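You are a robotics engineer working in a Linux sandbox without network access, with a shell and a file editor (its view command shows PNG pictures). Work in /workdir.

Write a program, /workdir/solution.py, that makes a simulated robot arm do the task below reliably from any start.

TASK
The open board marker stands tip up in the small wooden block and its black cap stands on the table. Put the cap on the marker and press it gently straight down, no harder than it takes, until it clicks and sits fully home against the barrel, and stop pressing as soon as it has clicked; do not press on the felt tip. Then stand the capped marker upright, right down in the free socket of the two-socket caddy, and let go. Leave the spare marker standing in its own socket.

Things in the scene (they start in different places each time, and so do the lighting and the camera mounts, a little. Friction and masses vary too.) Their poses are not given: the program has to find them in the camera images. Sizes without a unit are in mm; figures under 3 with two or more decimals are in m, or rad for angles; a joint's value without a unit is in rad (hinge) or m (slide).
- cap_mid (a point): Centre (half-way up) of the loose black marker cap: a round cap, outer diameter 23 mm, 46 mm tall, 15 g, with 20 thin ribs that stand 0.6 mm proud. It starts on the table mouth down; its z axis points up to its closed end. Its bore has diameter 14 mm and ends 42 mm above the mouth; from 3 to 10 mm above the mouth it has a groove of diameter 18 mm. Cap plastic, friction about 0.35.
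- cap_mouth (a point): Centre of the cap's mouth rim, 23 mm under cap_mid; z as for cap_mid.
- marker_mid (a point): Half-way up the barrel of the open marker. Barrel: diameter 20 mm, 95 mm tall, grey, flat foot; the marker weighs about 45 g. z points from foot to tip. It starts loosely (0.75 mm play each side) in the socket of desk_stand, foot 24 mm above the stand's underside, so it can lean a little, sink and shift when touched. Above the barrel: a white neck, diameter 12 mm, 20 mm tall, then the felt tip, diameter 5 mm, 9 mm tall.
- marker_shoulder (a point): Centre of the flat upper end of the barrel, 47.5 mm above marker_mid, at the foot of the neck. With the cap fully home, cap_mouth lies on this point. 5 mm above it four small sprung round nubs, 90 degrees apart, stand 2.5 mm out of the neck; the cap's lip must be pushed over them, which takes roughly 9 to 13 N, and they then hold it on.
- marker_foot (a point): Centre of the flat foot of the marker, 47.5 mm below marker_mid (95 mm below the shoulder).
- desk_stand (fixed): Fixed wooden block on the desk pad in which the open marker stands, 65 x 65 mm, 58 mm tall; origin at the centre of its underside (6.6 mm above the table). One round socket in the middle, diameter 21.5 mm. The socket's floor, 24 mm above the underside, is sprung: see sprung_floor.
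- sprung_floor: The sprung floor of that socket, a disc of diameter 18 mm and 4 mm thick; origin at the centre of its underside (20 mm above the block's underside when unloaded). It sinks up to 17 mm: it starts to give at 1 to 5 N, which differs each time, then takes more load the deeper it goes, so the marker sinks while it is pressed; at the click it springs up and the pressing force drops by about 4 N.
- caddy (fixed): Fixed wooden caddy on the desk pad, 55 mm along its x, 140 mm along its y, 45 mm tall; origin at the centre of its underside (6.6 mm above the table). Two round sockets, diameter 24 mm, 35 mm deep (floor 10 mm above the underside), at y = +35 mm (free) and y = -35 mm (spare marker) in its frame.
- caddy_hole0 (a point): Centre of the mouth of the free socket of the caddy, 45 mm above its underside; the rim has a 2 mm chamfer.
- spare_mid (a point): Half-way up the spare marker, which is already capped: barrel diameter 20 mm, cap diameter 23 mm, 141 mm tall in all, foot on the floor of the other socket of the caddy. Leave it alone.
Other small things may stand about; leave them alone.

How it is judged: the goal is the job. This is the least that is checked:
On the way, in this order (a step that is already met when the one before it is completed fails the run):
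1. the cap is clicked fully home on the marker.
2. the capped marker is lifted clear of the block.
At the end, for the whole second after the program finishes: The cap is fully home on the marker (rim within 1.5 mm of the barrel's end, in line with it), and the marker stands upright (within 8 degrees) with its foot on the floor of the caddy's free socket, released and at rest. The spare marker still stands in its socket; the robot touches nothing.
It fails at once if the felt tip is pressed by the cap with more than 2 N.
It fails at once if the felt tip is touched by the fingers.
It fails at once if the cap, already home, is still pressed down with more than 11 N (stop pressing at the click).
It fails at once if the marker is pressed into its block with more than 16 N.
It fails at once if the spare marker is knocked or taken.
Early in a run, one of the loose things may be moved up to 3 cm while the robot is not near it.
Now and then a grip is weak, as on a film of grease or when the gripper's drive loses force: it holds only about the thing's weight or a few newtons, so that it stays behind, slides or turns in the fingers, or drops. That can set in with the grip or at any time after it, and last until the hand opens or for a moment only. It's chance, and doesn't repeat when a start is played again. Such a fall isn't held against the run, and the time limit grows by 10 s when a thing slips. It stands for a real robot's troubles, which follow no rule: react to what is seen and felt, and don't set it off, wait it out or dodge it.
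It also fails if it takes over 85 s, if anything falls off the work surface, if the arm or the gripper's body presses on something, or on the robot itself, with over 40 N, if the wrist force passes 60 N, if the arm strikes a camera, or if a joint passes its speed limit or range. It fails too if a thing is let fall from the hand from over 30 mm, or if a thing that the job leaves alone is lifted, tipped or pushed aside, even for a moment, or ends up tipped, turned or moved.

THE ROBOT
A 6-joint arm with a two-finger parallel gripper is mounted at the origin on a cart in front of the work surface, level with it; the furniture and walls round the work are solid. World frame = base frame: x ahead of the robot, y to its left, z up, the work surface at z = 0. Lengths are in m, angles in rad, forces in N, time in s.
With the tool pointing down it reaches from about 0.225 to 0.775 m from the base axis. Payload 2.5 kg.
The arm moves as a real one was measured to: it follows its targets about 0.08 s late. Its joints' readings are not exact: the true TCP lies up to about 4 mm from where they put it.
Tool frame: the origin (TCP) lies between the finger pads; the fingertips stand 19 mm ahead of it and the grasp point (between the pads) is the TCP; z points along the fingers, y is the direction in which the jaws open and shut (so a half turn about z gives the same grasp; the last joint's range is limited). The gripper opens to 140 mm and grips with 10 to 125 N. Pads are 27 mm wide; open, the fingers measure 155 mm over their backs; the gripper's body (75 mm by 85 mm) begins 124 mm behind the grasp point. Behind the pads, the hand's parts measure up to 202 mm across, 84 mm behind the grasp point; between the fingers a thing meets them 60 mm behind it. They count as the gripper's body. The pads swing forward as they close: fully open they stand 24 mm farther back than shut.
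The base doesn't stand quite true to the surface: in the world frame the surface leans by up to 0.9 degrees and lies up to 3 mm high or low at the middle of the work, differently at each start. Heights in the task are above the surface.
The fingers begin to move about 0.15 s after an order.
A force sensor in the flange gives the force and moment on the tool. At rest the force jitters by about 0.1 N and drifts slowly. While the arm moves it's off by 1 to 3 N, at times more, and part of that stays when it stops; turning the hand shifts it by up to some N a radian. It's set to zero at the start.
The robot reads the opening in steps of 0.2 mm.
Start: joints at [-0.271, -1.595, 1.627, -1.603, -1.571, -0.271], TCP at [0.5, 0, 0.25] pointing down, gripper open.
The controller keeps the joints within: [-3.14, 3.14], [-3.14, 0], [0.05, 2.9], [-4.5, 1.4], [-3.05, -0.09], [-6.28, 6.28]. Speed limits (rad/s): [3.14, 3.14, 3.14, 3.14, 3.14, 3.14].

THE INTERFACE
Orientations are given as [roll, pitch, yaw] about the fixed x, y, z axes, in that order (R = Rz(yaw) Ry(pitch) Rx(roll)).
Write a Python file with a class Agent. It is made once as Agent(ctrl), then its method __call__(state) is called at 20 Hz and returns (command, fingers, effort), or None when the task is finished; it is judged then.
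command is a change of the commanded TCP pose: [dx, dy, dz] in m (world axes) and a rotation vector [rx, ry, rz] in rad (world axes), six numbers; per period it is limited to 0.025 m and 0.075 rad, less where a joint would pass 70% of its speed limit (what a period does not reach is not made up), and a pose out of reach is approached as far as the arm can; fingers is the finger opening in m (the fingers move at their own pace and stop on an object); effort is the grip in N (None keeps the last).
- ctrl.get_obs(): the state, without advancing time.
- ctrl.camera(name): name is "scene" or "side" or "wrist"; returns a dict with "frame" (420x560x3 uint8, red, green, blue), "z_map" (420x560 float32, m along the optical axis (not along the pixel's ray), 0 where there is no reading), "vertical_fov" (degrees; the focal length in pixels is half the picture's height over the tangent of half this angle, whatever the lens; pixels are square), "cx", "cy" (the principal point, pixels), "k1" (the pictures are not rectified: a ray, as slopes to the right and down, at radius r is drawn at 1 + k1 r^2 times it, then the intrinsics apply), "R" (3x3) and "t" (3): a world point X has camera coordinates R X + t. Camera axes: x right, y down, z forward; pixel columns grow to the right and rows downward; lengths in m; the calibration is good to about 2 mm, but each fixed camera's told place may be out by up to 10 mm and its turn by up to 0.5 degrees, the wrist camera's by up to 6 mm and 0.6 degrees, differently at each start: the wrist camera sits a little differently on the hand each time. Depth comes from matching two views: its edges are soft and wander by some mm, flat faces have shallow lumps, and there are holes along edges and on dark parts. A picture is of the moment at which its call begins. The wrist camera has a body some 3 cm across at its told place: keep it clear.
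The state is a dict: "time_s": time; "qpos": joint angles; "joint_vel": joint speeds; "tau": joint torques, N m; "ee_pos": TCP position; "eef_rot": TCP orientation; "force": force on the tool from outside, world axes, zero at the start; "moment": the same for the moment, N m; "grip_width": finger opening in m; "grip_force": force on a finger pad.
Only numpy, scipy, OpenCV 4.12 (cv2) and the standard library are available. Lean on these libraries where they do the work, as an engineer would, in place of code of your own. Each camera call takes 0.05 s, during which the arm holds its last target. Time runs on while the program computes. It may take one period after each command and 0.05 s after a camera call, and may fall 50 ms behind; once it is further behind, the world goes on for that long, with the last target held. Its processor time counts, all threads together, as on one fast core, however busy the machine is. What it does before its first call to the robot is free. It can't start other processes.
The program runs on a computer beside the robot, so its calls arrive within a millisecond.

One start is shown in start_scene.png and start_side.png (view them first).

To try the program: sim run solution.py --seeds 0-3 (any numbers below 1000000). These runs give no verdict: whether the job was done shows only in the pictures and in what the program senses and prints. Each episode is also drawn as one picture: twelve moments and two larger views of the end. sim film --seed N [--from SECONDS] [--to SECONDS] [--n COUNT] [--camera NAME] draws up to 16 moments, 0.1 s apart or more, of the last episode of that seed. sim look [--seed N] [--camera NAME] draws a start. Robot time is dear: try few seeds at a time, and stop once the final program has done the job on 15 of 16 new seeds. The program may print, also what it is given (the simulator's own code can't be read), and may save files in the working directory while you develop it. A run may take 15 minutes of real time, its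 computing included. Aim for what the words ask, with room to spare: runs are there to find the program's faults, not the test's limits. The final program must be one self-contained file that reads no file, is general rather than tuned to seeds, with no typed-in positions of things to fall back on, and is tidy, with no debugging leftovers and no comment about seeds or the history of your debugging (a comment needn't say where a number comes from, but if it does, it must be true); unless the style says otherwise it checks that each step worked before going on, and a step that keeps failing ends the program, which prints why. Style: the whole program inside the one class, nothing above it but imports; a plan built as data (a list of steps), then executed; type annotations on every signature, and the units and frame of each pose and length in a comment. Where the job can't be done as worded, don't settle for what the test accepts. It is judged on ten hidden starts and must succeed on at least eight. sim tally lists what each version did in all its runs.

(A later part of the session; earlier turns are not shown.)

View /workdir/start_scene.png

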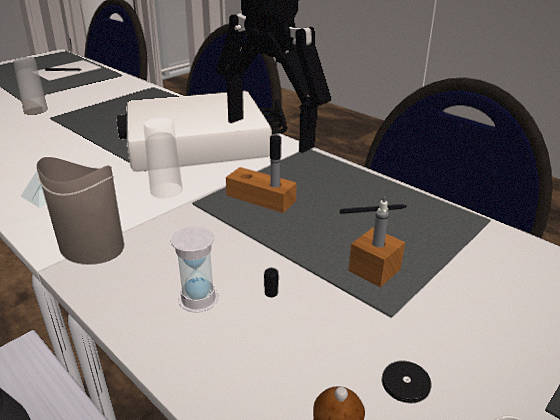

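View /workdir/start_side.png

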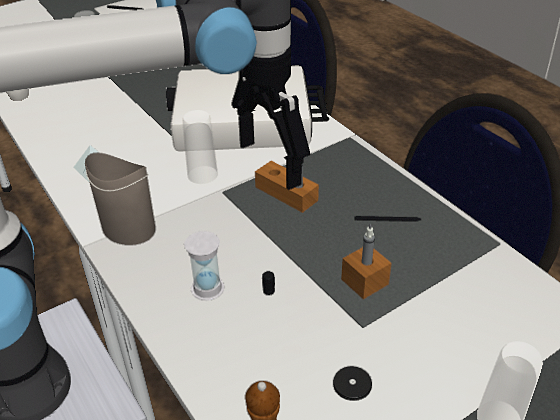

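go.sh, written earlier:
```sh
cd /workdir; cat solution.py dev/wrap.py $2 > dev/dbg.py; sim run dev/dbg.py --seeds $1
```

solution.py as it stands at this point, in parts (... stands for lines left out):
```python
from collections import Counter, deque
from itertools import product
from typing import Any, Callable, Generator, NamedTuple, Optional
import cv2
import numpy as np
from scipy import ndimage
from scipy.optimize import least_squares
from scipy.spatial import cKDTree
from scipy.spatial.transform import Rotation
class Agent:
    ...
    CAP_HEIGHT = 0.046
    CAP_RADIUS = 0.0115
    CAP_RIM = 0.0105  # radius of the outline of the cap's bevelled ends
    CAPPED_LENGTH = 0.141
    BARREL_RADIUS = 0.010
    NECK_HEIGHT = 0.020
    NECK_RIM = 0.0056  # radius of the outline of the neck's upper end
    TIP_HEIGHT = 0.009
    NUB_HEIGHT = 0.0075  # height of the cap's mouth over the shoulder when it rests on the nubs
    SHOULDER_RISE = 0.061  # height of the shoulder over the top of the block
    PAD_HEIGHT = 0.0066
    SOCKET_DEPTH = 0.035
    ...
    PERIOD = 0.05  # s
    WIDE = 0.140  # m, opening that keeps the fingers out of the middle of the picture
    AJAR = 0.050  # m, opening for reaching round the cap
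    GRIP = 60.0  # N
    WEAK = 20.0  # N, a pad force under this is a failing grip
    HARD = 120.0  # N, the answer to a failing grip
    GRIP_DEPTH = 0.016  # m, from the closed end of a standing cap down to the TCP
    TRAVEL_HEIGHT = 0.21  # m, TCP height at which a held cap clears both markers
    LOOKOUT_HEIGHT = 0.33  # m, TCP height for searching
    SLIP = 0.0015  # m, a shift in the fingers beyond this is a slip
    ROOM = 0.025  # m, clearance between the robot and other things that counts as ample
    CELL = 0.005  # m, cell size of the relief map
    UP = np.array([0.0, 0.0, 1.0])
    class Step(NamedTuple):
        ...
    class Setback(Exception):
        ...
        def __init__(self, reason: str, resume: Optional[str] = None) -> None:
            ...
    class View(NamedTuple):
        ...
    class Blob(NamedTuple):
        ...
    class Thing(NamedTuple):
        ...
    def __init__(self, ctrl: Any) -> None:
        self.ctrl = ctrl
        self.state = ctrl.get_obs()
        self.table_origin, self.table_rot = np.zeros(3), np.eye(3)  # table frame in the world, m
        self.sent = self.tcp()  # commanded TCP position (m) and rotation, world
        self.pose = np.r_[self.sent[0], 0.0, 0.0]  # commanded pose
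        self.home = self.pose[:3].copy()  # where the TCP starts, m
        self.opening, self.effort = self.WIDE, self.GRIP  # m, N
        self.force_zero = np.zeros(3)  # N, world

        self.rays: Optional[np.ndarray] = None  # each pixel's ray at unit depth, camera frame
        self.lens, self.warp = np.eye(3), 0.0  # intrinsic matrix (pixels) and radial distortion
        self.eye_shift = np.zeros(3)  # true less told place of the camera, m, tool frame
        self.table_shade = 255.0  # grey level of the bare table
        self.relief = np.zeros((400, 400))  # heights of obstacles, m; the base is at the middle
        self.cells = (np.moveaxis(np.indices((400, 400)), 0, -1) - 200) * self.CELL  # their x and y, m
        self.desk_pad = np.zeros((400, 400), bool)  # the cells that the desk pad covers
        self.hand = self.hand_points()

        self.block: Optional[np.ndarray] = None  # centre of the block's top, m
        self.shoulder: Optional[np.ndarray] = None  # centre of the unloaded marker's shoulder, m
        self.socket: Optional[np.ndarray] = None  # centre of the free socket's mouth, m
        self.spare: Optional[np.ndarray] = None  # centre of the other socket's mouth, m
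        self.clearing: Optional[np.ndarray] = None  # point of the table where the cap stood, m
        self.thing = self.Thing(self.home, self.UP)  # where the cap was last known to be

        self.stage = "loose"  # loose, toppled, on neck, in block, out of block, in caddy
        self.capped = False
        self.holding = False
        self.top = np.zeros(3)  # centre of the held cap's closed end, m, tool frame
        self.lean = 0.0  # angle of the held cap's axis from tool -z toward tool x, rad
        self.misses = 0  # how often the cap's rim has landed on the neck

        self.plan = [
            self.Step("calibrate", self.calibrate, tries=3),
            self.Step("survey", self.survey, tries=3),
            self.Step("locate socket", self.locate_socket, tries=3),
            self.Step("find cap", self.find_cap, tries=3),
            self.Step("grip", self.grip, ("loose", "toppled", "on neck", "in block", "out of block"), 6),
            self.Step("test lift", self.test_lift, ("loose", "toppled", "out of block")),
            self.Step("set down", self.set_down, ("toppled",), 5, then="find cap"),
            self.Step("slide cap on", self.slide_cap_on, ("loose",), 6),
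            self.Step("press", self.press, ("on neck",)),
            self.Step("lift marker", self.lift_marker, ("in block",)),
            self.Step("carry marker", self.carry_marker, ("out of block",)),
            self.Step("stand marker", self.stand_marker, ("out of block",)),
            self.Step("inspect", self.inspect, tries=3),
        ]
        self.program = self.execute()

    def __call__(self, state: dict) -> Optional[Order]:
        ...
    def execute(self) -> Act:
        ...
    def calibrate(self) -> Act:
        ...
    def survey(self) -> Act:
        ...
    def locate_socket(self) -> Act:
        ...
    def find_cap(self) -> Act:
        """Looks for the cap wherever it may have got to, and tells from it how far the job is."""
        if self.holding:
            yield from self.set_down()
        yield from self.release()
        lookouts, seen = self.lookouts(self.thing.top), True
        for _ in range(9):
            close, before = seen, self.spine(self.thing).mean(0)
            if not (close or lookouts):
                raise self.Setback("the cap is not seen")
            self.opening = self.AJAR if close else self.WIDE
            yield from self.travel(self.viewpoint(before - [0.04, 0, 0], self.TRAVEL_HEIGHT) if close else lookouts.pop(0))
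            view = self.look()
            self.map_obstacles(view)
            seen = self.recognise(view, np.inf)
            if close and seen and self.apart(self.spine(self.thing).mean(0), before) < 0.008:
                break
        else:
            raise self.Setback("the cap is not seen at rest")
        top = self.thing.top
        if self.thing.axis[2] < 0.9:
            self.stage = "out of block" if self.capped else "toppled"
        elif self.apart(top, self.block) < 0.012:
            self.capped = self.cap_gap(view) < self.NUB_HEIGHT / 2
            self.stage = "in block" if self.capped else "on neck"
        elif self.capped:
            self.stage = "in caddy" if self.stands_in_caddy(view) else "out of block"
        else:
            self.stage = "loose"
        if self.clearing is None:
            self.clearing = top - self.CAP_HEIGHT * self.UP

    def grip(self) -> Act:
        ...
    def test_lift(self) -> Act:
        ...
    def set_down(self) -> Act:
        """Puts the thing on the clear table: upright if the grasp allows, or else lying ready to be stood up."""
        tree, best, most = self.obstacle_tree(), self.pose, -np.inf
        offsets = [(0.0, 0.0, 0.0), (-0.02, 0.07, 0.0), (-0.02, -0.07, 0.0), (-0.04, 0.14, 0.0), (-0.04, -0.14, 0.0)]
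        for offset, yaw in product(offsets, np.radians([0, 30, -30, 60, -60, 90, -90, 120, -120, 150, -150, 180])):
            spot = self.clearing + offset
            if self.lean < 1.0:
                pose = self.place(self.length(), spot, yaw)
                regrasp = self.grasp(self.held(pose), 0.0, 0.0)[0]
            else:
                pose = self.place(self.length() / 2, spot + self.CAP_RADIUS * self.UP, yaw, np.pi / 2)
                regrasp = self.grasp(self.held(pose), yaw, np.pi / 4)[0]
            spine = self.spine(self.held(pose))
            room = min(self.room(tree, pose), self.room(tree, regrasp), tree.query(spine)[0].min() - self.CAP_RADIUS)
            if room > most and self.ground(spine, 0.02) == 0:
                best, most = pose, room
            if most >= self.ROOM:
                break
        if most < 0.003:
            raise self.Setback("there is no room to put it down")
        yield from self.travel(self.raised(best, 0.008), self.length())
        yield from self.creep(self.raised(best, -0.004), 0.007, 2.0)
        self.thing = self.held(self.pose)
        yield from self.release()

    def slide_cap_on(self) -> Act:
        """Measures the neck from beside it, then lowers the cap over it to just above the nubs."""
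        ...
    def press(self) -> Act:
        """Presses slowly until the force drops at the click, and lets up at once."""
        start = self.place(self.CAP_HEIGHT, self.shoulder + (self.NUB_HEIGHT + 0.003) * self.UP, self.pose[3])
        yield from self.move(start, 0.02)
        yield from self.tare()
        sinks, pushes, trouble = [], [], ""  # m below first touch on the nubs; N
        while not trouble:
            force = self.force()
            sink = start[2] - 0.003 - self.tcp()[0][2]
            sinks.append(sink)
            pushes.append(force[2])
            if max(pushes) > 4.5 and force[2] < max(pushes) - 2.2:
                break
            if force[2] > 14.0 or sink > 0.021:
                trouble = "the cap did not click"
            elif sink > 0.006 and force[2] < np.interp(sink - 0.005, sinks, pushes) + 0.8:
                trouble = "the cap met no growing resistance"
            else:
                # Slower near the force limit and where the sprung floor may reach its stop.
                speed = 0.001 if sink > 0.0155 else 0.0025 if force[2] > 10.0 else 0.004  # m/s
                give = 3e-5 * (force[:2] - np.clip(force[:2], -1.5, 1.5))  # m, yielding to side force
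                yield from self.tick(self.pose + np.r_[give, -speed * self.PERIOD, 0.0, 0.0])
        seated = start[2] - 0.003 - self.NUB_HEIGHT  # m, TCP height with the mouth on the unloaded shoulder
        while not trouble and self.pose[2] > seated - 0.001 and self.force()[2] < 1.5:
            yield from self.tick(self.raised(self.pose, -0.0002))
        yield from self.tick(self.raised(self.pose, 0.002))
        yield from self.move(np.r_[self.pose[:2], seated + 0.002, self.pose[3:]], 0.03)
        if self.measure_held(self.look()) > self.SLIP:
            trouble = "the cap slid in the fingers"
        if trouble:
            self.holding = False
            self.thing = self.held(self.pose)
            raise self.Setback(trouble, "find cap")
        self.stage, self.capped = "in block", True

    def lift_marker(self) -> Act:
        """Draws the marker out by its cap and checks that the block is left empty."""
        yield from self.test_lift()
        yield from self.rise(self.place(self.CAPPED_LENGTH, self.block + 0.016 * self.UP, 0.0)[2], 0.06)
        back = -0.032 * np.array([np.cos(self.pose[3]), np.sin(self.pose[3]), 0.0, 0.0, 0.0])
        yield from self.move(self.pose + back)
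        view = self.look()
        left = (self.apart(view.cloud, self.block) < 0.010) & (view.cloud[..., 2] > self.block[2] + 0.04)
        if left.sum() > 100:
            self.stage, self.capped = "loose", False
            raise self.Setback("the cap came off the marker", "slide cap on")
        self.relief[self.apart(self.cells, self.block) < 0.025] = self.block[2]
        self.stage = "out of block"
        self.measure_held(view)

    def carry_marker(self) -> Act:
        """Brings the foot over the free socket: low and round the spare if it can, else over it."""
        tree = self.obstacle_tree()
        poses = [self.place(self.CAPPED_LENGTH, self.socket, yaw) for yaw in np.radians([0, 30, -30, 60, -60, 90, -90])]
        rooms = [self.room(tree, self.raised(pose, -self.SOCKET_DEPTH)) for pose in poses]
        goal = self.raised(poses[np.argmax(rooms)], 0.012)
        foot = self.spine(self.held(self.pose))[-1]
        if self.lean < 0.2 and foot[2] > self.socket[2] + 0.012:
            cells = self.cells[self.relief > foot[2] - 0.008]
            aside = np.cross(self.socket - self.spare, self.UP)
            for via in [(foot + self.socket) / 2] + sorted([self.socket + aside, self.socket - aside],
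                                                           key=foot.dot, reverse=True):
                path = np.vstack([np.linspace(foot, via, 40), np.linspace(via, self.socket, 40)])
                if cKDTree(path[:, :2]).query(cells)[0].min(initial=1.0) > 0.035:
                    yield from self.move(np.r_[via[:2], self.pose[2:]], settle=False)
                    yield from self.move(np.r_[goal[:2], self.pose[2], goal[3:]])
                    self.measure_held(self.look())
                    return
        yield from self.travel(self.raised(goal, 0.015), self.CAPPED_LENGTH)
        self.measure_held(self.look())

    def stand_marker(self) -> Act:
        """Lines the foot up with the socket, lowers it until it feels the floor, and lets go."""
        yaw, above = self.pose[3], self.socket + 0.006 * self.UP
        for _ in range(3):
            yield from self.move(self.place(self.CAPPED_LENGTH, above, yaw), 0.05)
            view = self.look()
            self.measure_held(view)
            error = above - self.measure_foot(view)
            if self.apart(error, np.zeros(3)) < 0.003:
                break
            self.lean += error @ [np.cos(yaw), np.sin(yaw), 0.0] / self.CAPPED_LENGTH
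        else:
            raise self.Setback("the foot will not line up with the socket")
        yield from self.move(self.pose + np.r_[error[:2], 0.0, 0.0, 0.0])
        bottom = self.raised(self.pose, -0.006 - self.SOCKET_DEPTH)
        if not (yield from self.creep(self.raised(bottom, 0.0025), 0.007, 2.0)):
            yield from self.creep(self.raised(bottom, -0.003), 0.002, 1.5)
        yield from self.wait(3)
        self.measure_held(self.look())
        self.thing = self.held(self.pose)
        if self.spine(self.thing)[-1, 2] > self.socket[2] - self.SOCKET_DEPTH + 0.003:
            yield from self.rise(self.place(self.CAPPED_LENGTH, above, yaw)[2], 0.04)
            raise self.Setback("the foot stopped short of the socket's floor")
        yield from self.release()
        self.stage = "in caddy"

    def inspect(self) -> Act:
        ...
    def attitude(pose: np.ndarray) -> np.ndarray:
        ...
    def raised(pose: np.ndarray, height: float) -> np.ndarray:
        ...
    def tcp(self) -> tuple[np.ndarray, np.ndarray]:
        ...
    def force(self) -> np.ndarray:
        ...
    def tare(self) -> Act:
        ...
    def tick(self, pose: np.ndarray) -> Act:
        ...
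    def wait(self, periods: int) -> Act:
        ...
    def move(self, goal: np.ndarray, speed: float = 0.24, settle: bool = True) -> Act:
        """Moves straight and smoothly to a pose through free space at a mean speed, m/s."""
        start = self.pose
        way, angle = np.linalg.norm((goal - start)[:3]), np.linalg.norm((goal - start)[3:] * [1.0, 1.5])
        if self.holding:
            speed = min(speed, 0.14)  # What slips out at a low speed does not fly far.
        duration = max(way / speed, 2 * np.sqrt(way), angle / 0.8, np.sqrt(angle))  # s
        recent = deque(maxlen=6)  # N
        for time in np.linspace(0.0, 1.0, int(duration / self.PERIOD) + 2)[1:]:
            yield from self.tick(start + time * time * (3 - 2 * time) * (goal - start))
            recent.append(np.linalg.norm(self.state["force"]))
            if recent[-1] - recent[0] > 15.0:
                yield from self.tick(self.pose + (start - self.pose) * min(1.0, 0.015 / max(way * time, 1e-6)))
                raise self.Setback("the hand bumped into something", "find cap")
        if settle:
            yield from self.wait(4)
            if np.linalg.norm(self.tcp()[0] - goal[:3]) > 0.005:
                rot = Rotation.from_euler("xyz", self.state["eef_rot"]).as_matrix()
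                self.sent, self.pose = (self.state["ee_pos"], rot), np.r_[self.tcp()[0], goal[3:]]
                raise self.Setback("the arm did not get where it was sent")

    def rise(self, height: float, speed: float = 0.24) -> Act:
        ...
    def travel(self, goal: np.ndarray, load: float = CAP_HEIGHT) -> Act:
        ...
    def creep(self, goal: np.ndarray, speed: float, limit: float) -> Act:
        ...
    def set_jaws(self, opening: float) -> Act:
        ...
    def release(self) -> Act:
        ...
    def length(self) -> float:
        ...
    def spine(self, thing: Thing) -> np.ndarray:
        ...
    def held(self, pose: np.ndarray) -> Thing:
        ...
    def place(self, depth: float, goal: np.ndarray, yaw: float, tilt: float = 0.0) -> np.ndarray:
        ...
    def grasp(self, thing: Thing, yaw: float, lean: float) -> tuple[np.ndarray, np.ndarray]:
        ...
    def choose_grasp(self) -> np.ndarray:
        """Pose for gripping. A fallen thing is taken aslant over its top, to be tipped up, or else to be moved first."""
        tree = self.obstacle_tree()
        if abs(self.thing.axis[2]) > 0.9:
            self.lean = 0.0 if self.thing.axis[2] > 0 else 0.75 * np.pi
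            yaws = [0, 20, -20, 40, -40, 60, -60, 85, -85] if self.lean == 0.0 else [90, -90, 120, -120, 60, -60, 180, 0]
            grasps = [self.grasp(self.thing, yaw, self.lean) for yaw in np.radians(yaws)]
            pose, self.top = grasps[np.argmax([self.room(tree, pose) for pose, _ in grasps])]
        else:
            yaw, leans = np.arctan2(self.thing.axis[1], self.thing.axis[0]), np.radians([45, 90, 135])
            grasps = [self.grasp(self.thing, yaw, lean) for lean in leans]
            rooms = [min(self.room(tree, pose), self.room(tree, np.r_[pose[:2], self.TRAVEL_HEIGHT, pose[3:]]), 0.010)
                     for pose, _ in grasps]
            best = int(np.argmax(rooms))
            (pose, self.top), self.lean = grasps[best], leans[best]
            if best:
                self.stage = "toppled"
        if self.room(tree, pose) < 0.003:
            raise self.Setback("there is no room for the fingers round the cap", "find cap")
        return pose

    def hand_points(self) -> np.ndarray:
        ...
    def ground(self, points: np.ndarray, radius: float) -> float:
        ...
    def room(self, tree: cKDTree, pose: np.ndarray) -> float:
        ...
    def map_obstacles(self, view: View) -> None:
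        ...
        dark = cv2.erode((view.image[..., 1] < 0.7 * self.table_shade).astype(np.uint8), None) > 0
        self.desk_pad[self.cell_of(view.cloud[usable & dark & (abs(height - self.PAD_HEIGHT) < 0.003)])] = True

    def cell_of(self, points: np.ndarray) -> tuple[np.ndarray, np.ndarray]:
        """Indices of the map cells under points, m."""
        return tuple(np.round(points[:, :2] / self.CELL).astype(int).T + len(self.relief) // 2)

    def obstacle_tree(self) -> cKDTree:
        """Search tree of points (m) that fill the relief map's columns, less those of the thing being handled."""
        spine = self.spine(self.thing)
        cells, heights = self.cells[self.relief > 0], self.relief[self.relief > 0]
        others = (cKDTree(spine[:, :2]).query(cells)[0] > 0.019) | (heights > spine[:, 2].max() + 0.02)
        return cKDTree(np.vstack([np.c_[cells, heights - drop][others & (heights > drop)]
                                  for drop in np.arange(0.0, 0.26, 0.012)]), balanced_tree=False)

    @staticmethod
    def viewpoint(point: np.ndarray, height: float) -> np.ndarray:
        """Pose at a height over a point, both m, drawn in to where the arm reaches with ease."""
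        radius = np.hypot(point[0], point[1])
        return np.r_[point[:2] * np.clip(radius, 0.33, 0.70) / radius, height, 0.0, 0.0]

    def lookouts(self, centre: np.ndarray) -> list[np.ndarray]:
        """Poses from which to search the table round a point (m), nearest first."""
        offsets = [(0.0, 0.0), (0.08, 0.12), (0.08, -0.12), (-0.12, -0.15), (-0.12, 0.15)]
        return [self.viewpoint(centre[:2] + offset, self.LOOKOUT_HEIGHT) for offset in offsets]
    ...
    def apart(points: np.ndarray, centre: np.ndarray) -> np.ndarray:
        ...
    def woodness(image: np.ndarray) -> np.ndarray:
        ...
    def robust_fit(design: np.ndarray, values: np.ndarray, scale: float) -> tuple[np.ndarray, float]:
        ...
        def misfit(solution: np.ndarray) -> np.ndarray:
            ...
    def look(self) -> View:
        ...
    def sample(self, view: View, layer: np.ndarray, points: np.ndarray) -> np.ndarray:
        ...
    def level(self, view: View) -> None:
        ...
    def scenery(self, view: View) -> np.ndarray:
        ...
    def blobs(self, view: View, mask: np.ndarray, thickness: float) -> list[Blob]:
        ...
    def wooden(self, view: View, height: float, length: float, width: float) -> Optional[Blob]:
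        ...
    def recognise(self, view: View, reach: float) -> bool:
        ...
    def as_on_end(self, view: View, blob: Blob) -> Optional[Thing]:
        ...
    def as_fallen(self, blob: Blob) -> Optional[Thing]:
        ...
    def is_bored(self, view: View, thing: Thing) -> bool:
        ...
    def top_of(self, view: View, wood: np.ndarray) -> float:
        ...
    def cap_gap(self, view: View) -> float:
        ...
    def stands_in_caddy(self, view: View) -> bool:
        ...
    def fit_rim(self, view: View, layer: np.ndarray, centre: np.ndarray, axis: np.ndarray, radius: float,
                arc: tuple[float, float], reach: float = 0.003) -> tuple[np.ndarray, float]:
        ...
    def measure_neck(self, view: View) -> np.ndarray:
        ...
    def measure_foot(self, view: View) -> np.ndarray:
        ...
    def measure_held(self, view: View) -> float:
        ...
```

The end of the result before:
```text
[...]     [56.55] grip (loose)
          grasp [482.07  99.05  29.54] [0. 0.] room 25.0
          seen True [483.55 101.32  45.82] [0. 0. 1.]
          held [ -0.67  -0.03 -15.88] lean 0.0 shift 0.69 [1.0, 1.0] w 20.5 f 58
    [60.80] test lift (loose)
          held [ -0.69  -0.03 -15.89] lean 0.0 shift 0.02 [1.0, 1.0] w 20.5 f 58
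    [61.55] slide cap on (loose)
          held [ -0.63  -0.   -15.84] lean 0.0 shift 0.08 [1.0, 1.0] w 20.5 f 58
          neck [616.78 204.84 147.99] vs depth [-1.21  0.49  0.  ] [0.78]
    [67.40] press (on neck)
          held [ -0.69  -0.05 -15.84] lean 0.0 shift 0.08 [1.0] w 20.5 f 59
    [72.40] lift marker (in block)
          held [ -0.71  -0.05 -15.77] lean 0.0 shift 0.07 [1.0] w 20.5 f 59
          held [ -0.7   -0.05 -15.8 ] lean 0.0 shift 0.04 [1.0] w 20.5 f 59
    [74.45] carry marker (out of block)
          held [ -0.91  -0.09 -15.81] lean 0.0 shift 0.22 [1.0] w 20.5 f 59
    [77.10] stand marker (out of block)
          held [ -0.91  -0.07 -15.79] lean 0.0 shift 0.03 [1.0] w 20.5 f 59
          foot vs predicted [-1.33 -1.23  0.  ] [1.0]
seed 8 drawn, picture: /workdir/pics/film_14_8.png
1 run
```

```bash
cd /workdir; python3 - <<'E'
import re
s=open('solution.py').read()
def rep(a,b):
    global s
    assert s.count(a)==1,(s.count(a),a); s=s.replace(a,b)
def meth(name,new):
    global s
    m=re.search(r'    def %s\(.*?\n\n(?=    (def |@|# -))'%name,s,re.S); assert m,name
    s=s[:m.start()]+new.lstrip('\n')+'\n'+s[m.end():]
rep('5, then="find cap"','5, then="grip"')
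rep('''        self.thing = self.held(self.pose)
        yield from self.release()

    def slide''','''        self.thing = self.held(self.pose)
        self.stage = "out of block" if self.capped else "loose" if self.lean < 1.0 else "toppled"
        yield from self.release()

    def slide''')
rep('''        for offset, yaw in product(offsets, np.radians([0, 30, -30, 60, -60, 90, -90, 120, -120, 150, -150, 180])):
''','''        yaws = np.radians(np.arange(-150, 181, 30))
        for yaw, offset in product(yaws[np.argsort(abs(yaws - self.pose[3] / 2))], offsets):
''')
rep('''            if most >= self.ROOM:
''','''            if most > 0.018:
''')
meth('obstacle_tree','''
    def obstacle_tree(self) -> cKDTree:
        """Search tree of points (m) that fill the relief map's columns."""
        cells, heights = self.cells[self.relief > 0], self.relief[self.relief > 0]
        return cKDTree(np.vstack([np.c_[cells, heights - drop][heights > drop] for drop in np.arange(0.0, 0.26, 0.012)]),
                       balanced_tree=False)

    def unmap_thing(self) -> None:
        """Takes the thing being handled out of the relief map."""
        taken, spine = self.relief > 0, self.spine(self.thing)
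        away = cKDTree(spine[:, :2]).query(self.cells[taken])[0] > 0.019
        self.relief[taken] *= away | (self.relief[taken] > spine[:, 2].max() + 0.02)
''')
rep('''        tree = self.obstacle_tree()
        if abs(self.thing''','''        self.unmap_thing()
        tree = self.obstacle_tree()
        if abs(self.thing''')
rep('''        if self.holding:
            speed = min(speed, 0.14)  # What slips out at a low speed does not fly far.
        duration = max(way / speed, 2 * np.sqrt(way), angle / 0.8, np.sqrt(angle))  # s
''','''        duration = max(way / speed, 2 * np.sqrt(way), angle / 0.95, np.sqrt(angle))  # s
        if self.holding:  # What slips out at a low level speed does not fly far.
            duration = max(duration, self.apart(goal, start) / 0.14)
''')
rep('[1.0, 1.5]','[1.0, 1.25]')
rep('self.raised(bottom, 0.0025), 0.007','self.raised(bottom, 0.002), 0.008')
open('solution.py','w').write(s)
E
cat > dev/fD.py <<'E'
_D=Agent
class Agent(_D):
    t=None; lied=0
    def fault(s,r):
        now=s.state['time_s']
        if s._step=='slide cap on' and s.t is None and now-s._t0>1.0: s.t=now
        if s.t is not None and now-s.t<0.4: return r[0],0.0255,10.
        if s._step=='set down' and s.lean<1: s.lied=1
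        return r
    def is_bored(s,v,th):
        b=super().is_bored(v,th)
        return (not b) if (not s.lied and abs(th.axis[2])<.5) else b
    def measure_held(s,v):
        if not s.lied and s.stage=='toppled': return 0.
        return super().measure_held(v)
E
cat > dev/fE.py <<'E'
_D=Agent
class Agent(_D):
    n=0; t=None
    def measure_neck(s,v):
        r=super().measure_neck(v); s.n+=1
        return r+(np.array([0,.0039,0]) if s.n==1 else 0)
    def fault(s,r):
        now=s.state['time_s']
        if s._step=='lift marker' and s.t is None and now-s._t0>0.05: s.t=now
        if s.t is not None and now-s.t<0.4: return r[0],0.0245,10.
        return r
E
bash dev/go.sh 10 dev/fD.py; bash dev/go.sh 11 dev/fE.py
```

```text
seed 10: ran (95.43 s, 0.28 s of it while the program computed)
  peaks (forces smoothed over 0.04 s; joint_speed as a share of its limit): {'wrist_N': 13.93, 'joint_speed': 0.57}
  printed:
    /workdir/dev/data/r22403784.pkl
    [0.00] calibrate (loose)
    [0.55] survey (loose)
          seen False [500.01   0.01 250.19] [0. 0. 1.]
    [1.80] locate socket (loose)
    [2.90] find cap (loose)
          seen True [500.57 -96.55  44.74] [0. 0. 1.]
          seen True [500.47 -97.53  44.81] [0. 0. 1.]
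    [5.05] grip (loose)
          grasp [500.47 -97.53  28.81] [0. 0.] room 25.0
          seen True [501.29 -97.37  45.13] [0. 0. 1.]
          held [ -0.42  -0.02 -15.87] lean 0.0 shift 0.44 [1.0, 1.0] w 20.2 f 58
    [9.25] test lift (loose)
          held [ -0.42  -0.02 -15.9 ] lean 0.0 shift 0.04 [1.0, 1.0] w 20.2 f 58
    [10.00] slide cap on (loose)
    11.8 s, slide cap on: it fell from the fingers.
    [11.75] find cap (loose)
          seen True [ 454.61 -234.23   10.83] [-0.79  0.62  0.  ]
          seen True [ 453.28 -233.38    9.67] [-0.83  0.55  0.  ]
    [14.30] grip (toppled)
          grasp [ 472.43 -246.12   27.6 ] [146.36   0.  ] room 25.0
          seen True [ 453.92 -234.64   10.25] [-0.82  0.58  0.  ]
    [20.80] test lift (toppled)
    [21.55] set down (toppled)
    [26.60] grip (toppled)
          grasp [485.41 -18.96  25.45] [60. 45.] room 25.0
          seen True [492.89  -6.89  12.68] [0.46 0.89 0.  ]
    [32.25] test lift (toppled)
    [33.00] set down (toppled)
    [38.40] grip (loose)
          grasp [ 480.47 -167.53   31.34] [0. 0.] room 25.0
          seen True [ 483.2  -168.19   -1.52] [-0. -0. -1.]
    41.4 s, grip: the cap has moved.
    [41.40] find cap (loose)
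          seen True [ 482.7  -167.84   -2.44] [-0. -0. -1.]
    [42.85] grip (toppled)
          grasp [ 482.7  -153.86   30.45] [90. 45.] room 25.0
          seen True [ 483.54 -171.24   46.15] [0. 0. 1.]
    45.9 s, grip: the cap has moved.
    [45.92] find cap (toppled)
          seen True [ 481.58 -167.76   -2.77] [-0. -0. -1.]
    [48.92] grip (toppled)
          grasp [ 481.58 -153.78   30.12] [90. 45.] room 25.0
          seen True [ 481.82 -169.52   46.29] [0. 0. 1.]
    52.0 s, grip: the cap has moved.
    [51.98] find cap (toppled)
          seen True [ 482.54 -167.81   -2.44] [-0. -0. -1.]
    [54.98] grip (toppled)
          grasp [ 482.54 -153.83   30.45] [90. 45.] room 25.0
          seen True [ 484.09 -169.58    0.43] [-0. -0. -1.]
          held [13.37  0.   33.14] lean 135.0 shift 0.0 [] w 19.1 f 59
    [60.62] test lift (toppled)
          held [13.37  0.   33.14] lean 135.0 shift 0.0 [] w 19.1 f 59
    [61.38] set down (toppled)
    [66.88] grip (toppled)
          grasp [485.41 -18.96  25.79] [60. 45.] room 25.0
          seen True [488.79 -12.04  12.69] [0.49 0.87 0.  ]
          held [17.16 -0.14  1.09] lean 45.0 shift 2.06 [1.0] w 18.4 f 61
    [73.58] test lift (toppled)
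          held [10.61 -0.14  7.65] lean 45.0 shift 9.27 [0.54] w 21.9 f 1
    75.8 s, test lift: the grip is weak.
    [75.83] find cap (toppled)
          seen True [486.04 -11.75  10.16] [0.48 0.88 0.  ]
    [78.83] grip (toppled)
          grasp [479.81 -23.29  31.58] [61.64 45.  ] room 25.0
          seen True [488.63 -11.5   13.06] [0.49 0.87 0.  ]
          held [20.46  0.02  4.93] lean 45.0 shift 2.21 [1.0] w 17.9 f 60
    [84.17] test lift (toppled)
          held [20.51  0.04  4.69] lean 45.0 shift 0.25 [1.0] w 17.9 f 60
    [84.92] set down (toppled)
    [90.73] grip (loose)
          grasp [460.47  42.47  30.31] [0. 0.] room 25.0
          eye [ 4.64  3.12 -1.  ] block [652.02 159.56  64.45] socket [618.89 -98.4   51.4 ]
seed 10 drawn, picture: /workdir/pics/film_15_10.png
1 run
seed 11: ran (47.72 s, 0.07 s of it while the program computed)
  peaks (forces smoothed over 0.04 s; joint_speed as a share of its limit): {'wrist_N': 9.61, 'joint_speed': 0.38}
  printed:
    /workdir/dev/data/r22419533.pkl
    [0.00] calibrate (loose)
    [0.55] survey (loose)
          seen True [482.37  78.56  45.98] [0. 0. 1.]
    [1.80] locate socket (loose)
    [2.85] find cap (loose)
          seen True [474.64 106.06  46.13] [0. 0. 1.]
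          seen True [475.31 105.16  46.65] [0. 0. 1.]
    [4.75] grip (loose)
          grasp [475.31 105.16  30.65] [0. 0.] room 25.0
          seen True [475.57 108.13  47.45] [0. 0. 1.]
          held [ -0.62   0.19 -16.31] lean 0.0 shift 0.72 [1.0, 1.0] w 20.2 f 58
    [9.00] test lift (loose)
          held [ -0.64   0.2  -16.31] lean 0.0 shift 0.02 [1.0, 1.0] w 20.2 f 58
    [9.75] slide cap on (loose)
          held [ -0.55   0.26 -16.29] lean 0.0 shift 0.11 [1.0, 1.0] w 20.2 f 58
          neck [605.23 175.18 149.06] vs depth [-0.87  0.17  0.  ] [0.88]
    14.8 s, slide cap on: the cap's rim landed on the neck.
    [14.80] slide cap on (loose)
          held [ -0.54   0.27 -16.27] lean 0.0 shift 0.03 [1.0, 1.0] w 20.2 f 58
          neck [605.25 175.07 149.15] vs depth [-0.87  0.42  0.  ] [0.88]
    [18.70] press (on neck)
          held [ -0.68   0.1  -16.31] lean 0.0 shift 0.23 [1.0] w 20.2 f 59
    [23.90] lift marker (in block)
          held [-0.72  0.15 -4.06] lean 0.0 shift 12.25 [1.0] w 17.2 f 102
    25.5 s, lift marker: the grip is weak.
    [25.50] find cap (in block)
          seen False [475.57 108.13  47.45] [0. 0. 1.]
          seen True [603.06 171.47 173.03] [0. 0. 1.]
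          seen True [605.13 174.41 174.93] [0. 0. 1.]
          gap 0.05
    [30.00] grip (in block)
          grasp [605.13 174.41 158.93] [0. 0.] room 25.0
          seen True [605.61 174.63 175.37] [0. 0. 1.]
          held [ -1.12   0.01 -15.92] lean 0.0 shift 1.12 [1.0] w 20.2 f 59
    [33.65] lift marker (in block)
          held [ -1.13   0.01 -15.95] lean -0.3 shift 0.03 [1.0] w 20.2 f 59
          held [ -1.12   0.   -15.97] lean -0.3 shift 0.03 [1.0] w 20.2 f 59
    [35.75] carry marker (out of block)
          held [ -1.14  -0.01 -15.99] lean -0.3 shift 0.03 [1.0] w 20.2 f 59
    [37.70] stand marker (out of block)
          held [ -1.14   0.01 -15.98] lean -0.3 shift 0.03 [1.0] w 20.2 f 59
          foot vs predicted [-2.69 -0.6   0.  ] [1.0]
          held [ -1.33   0.1  -15.95] lean -0.3 shift 0.21 [0.92] w 20.2 f 59
    [44.75] inspect (in caddy)
          seen True [616.87 -46.   157.86] [0. 0. 1.]
          stand h 141.06 off 1.26
    Done: the capped marker stands in the caddy.
          eye [ 6.43 -3.   -1.25] block [604.84 174.75  68.15] socket [615.61 -46.08  51.6 ]
seed 11 drawn, picture: /workdir/pics/film_16_11.png
1 run
```

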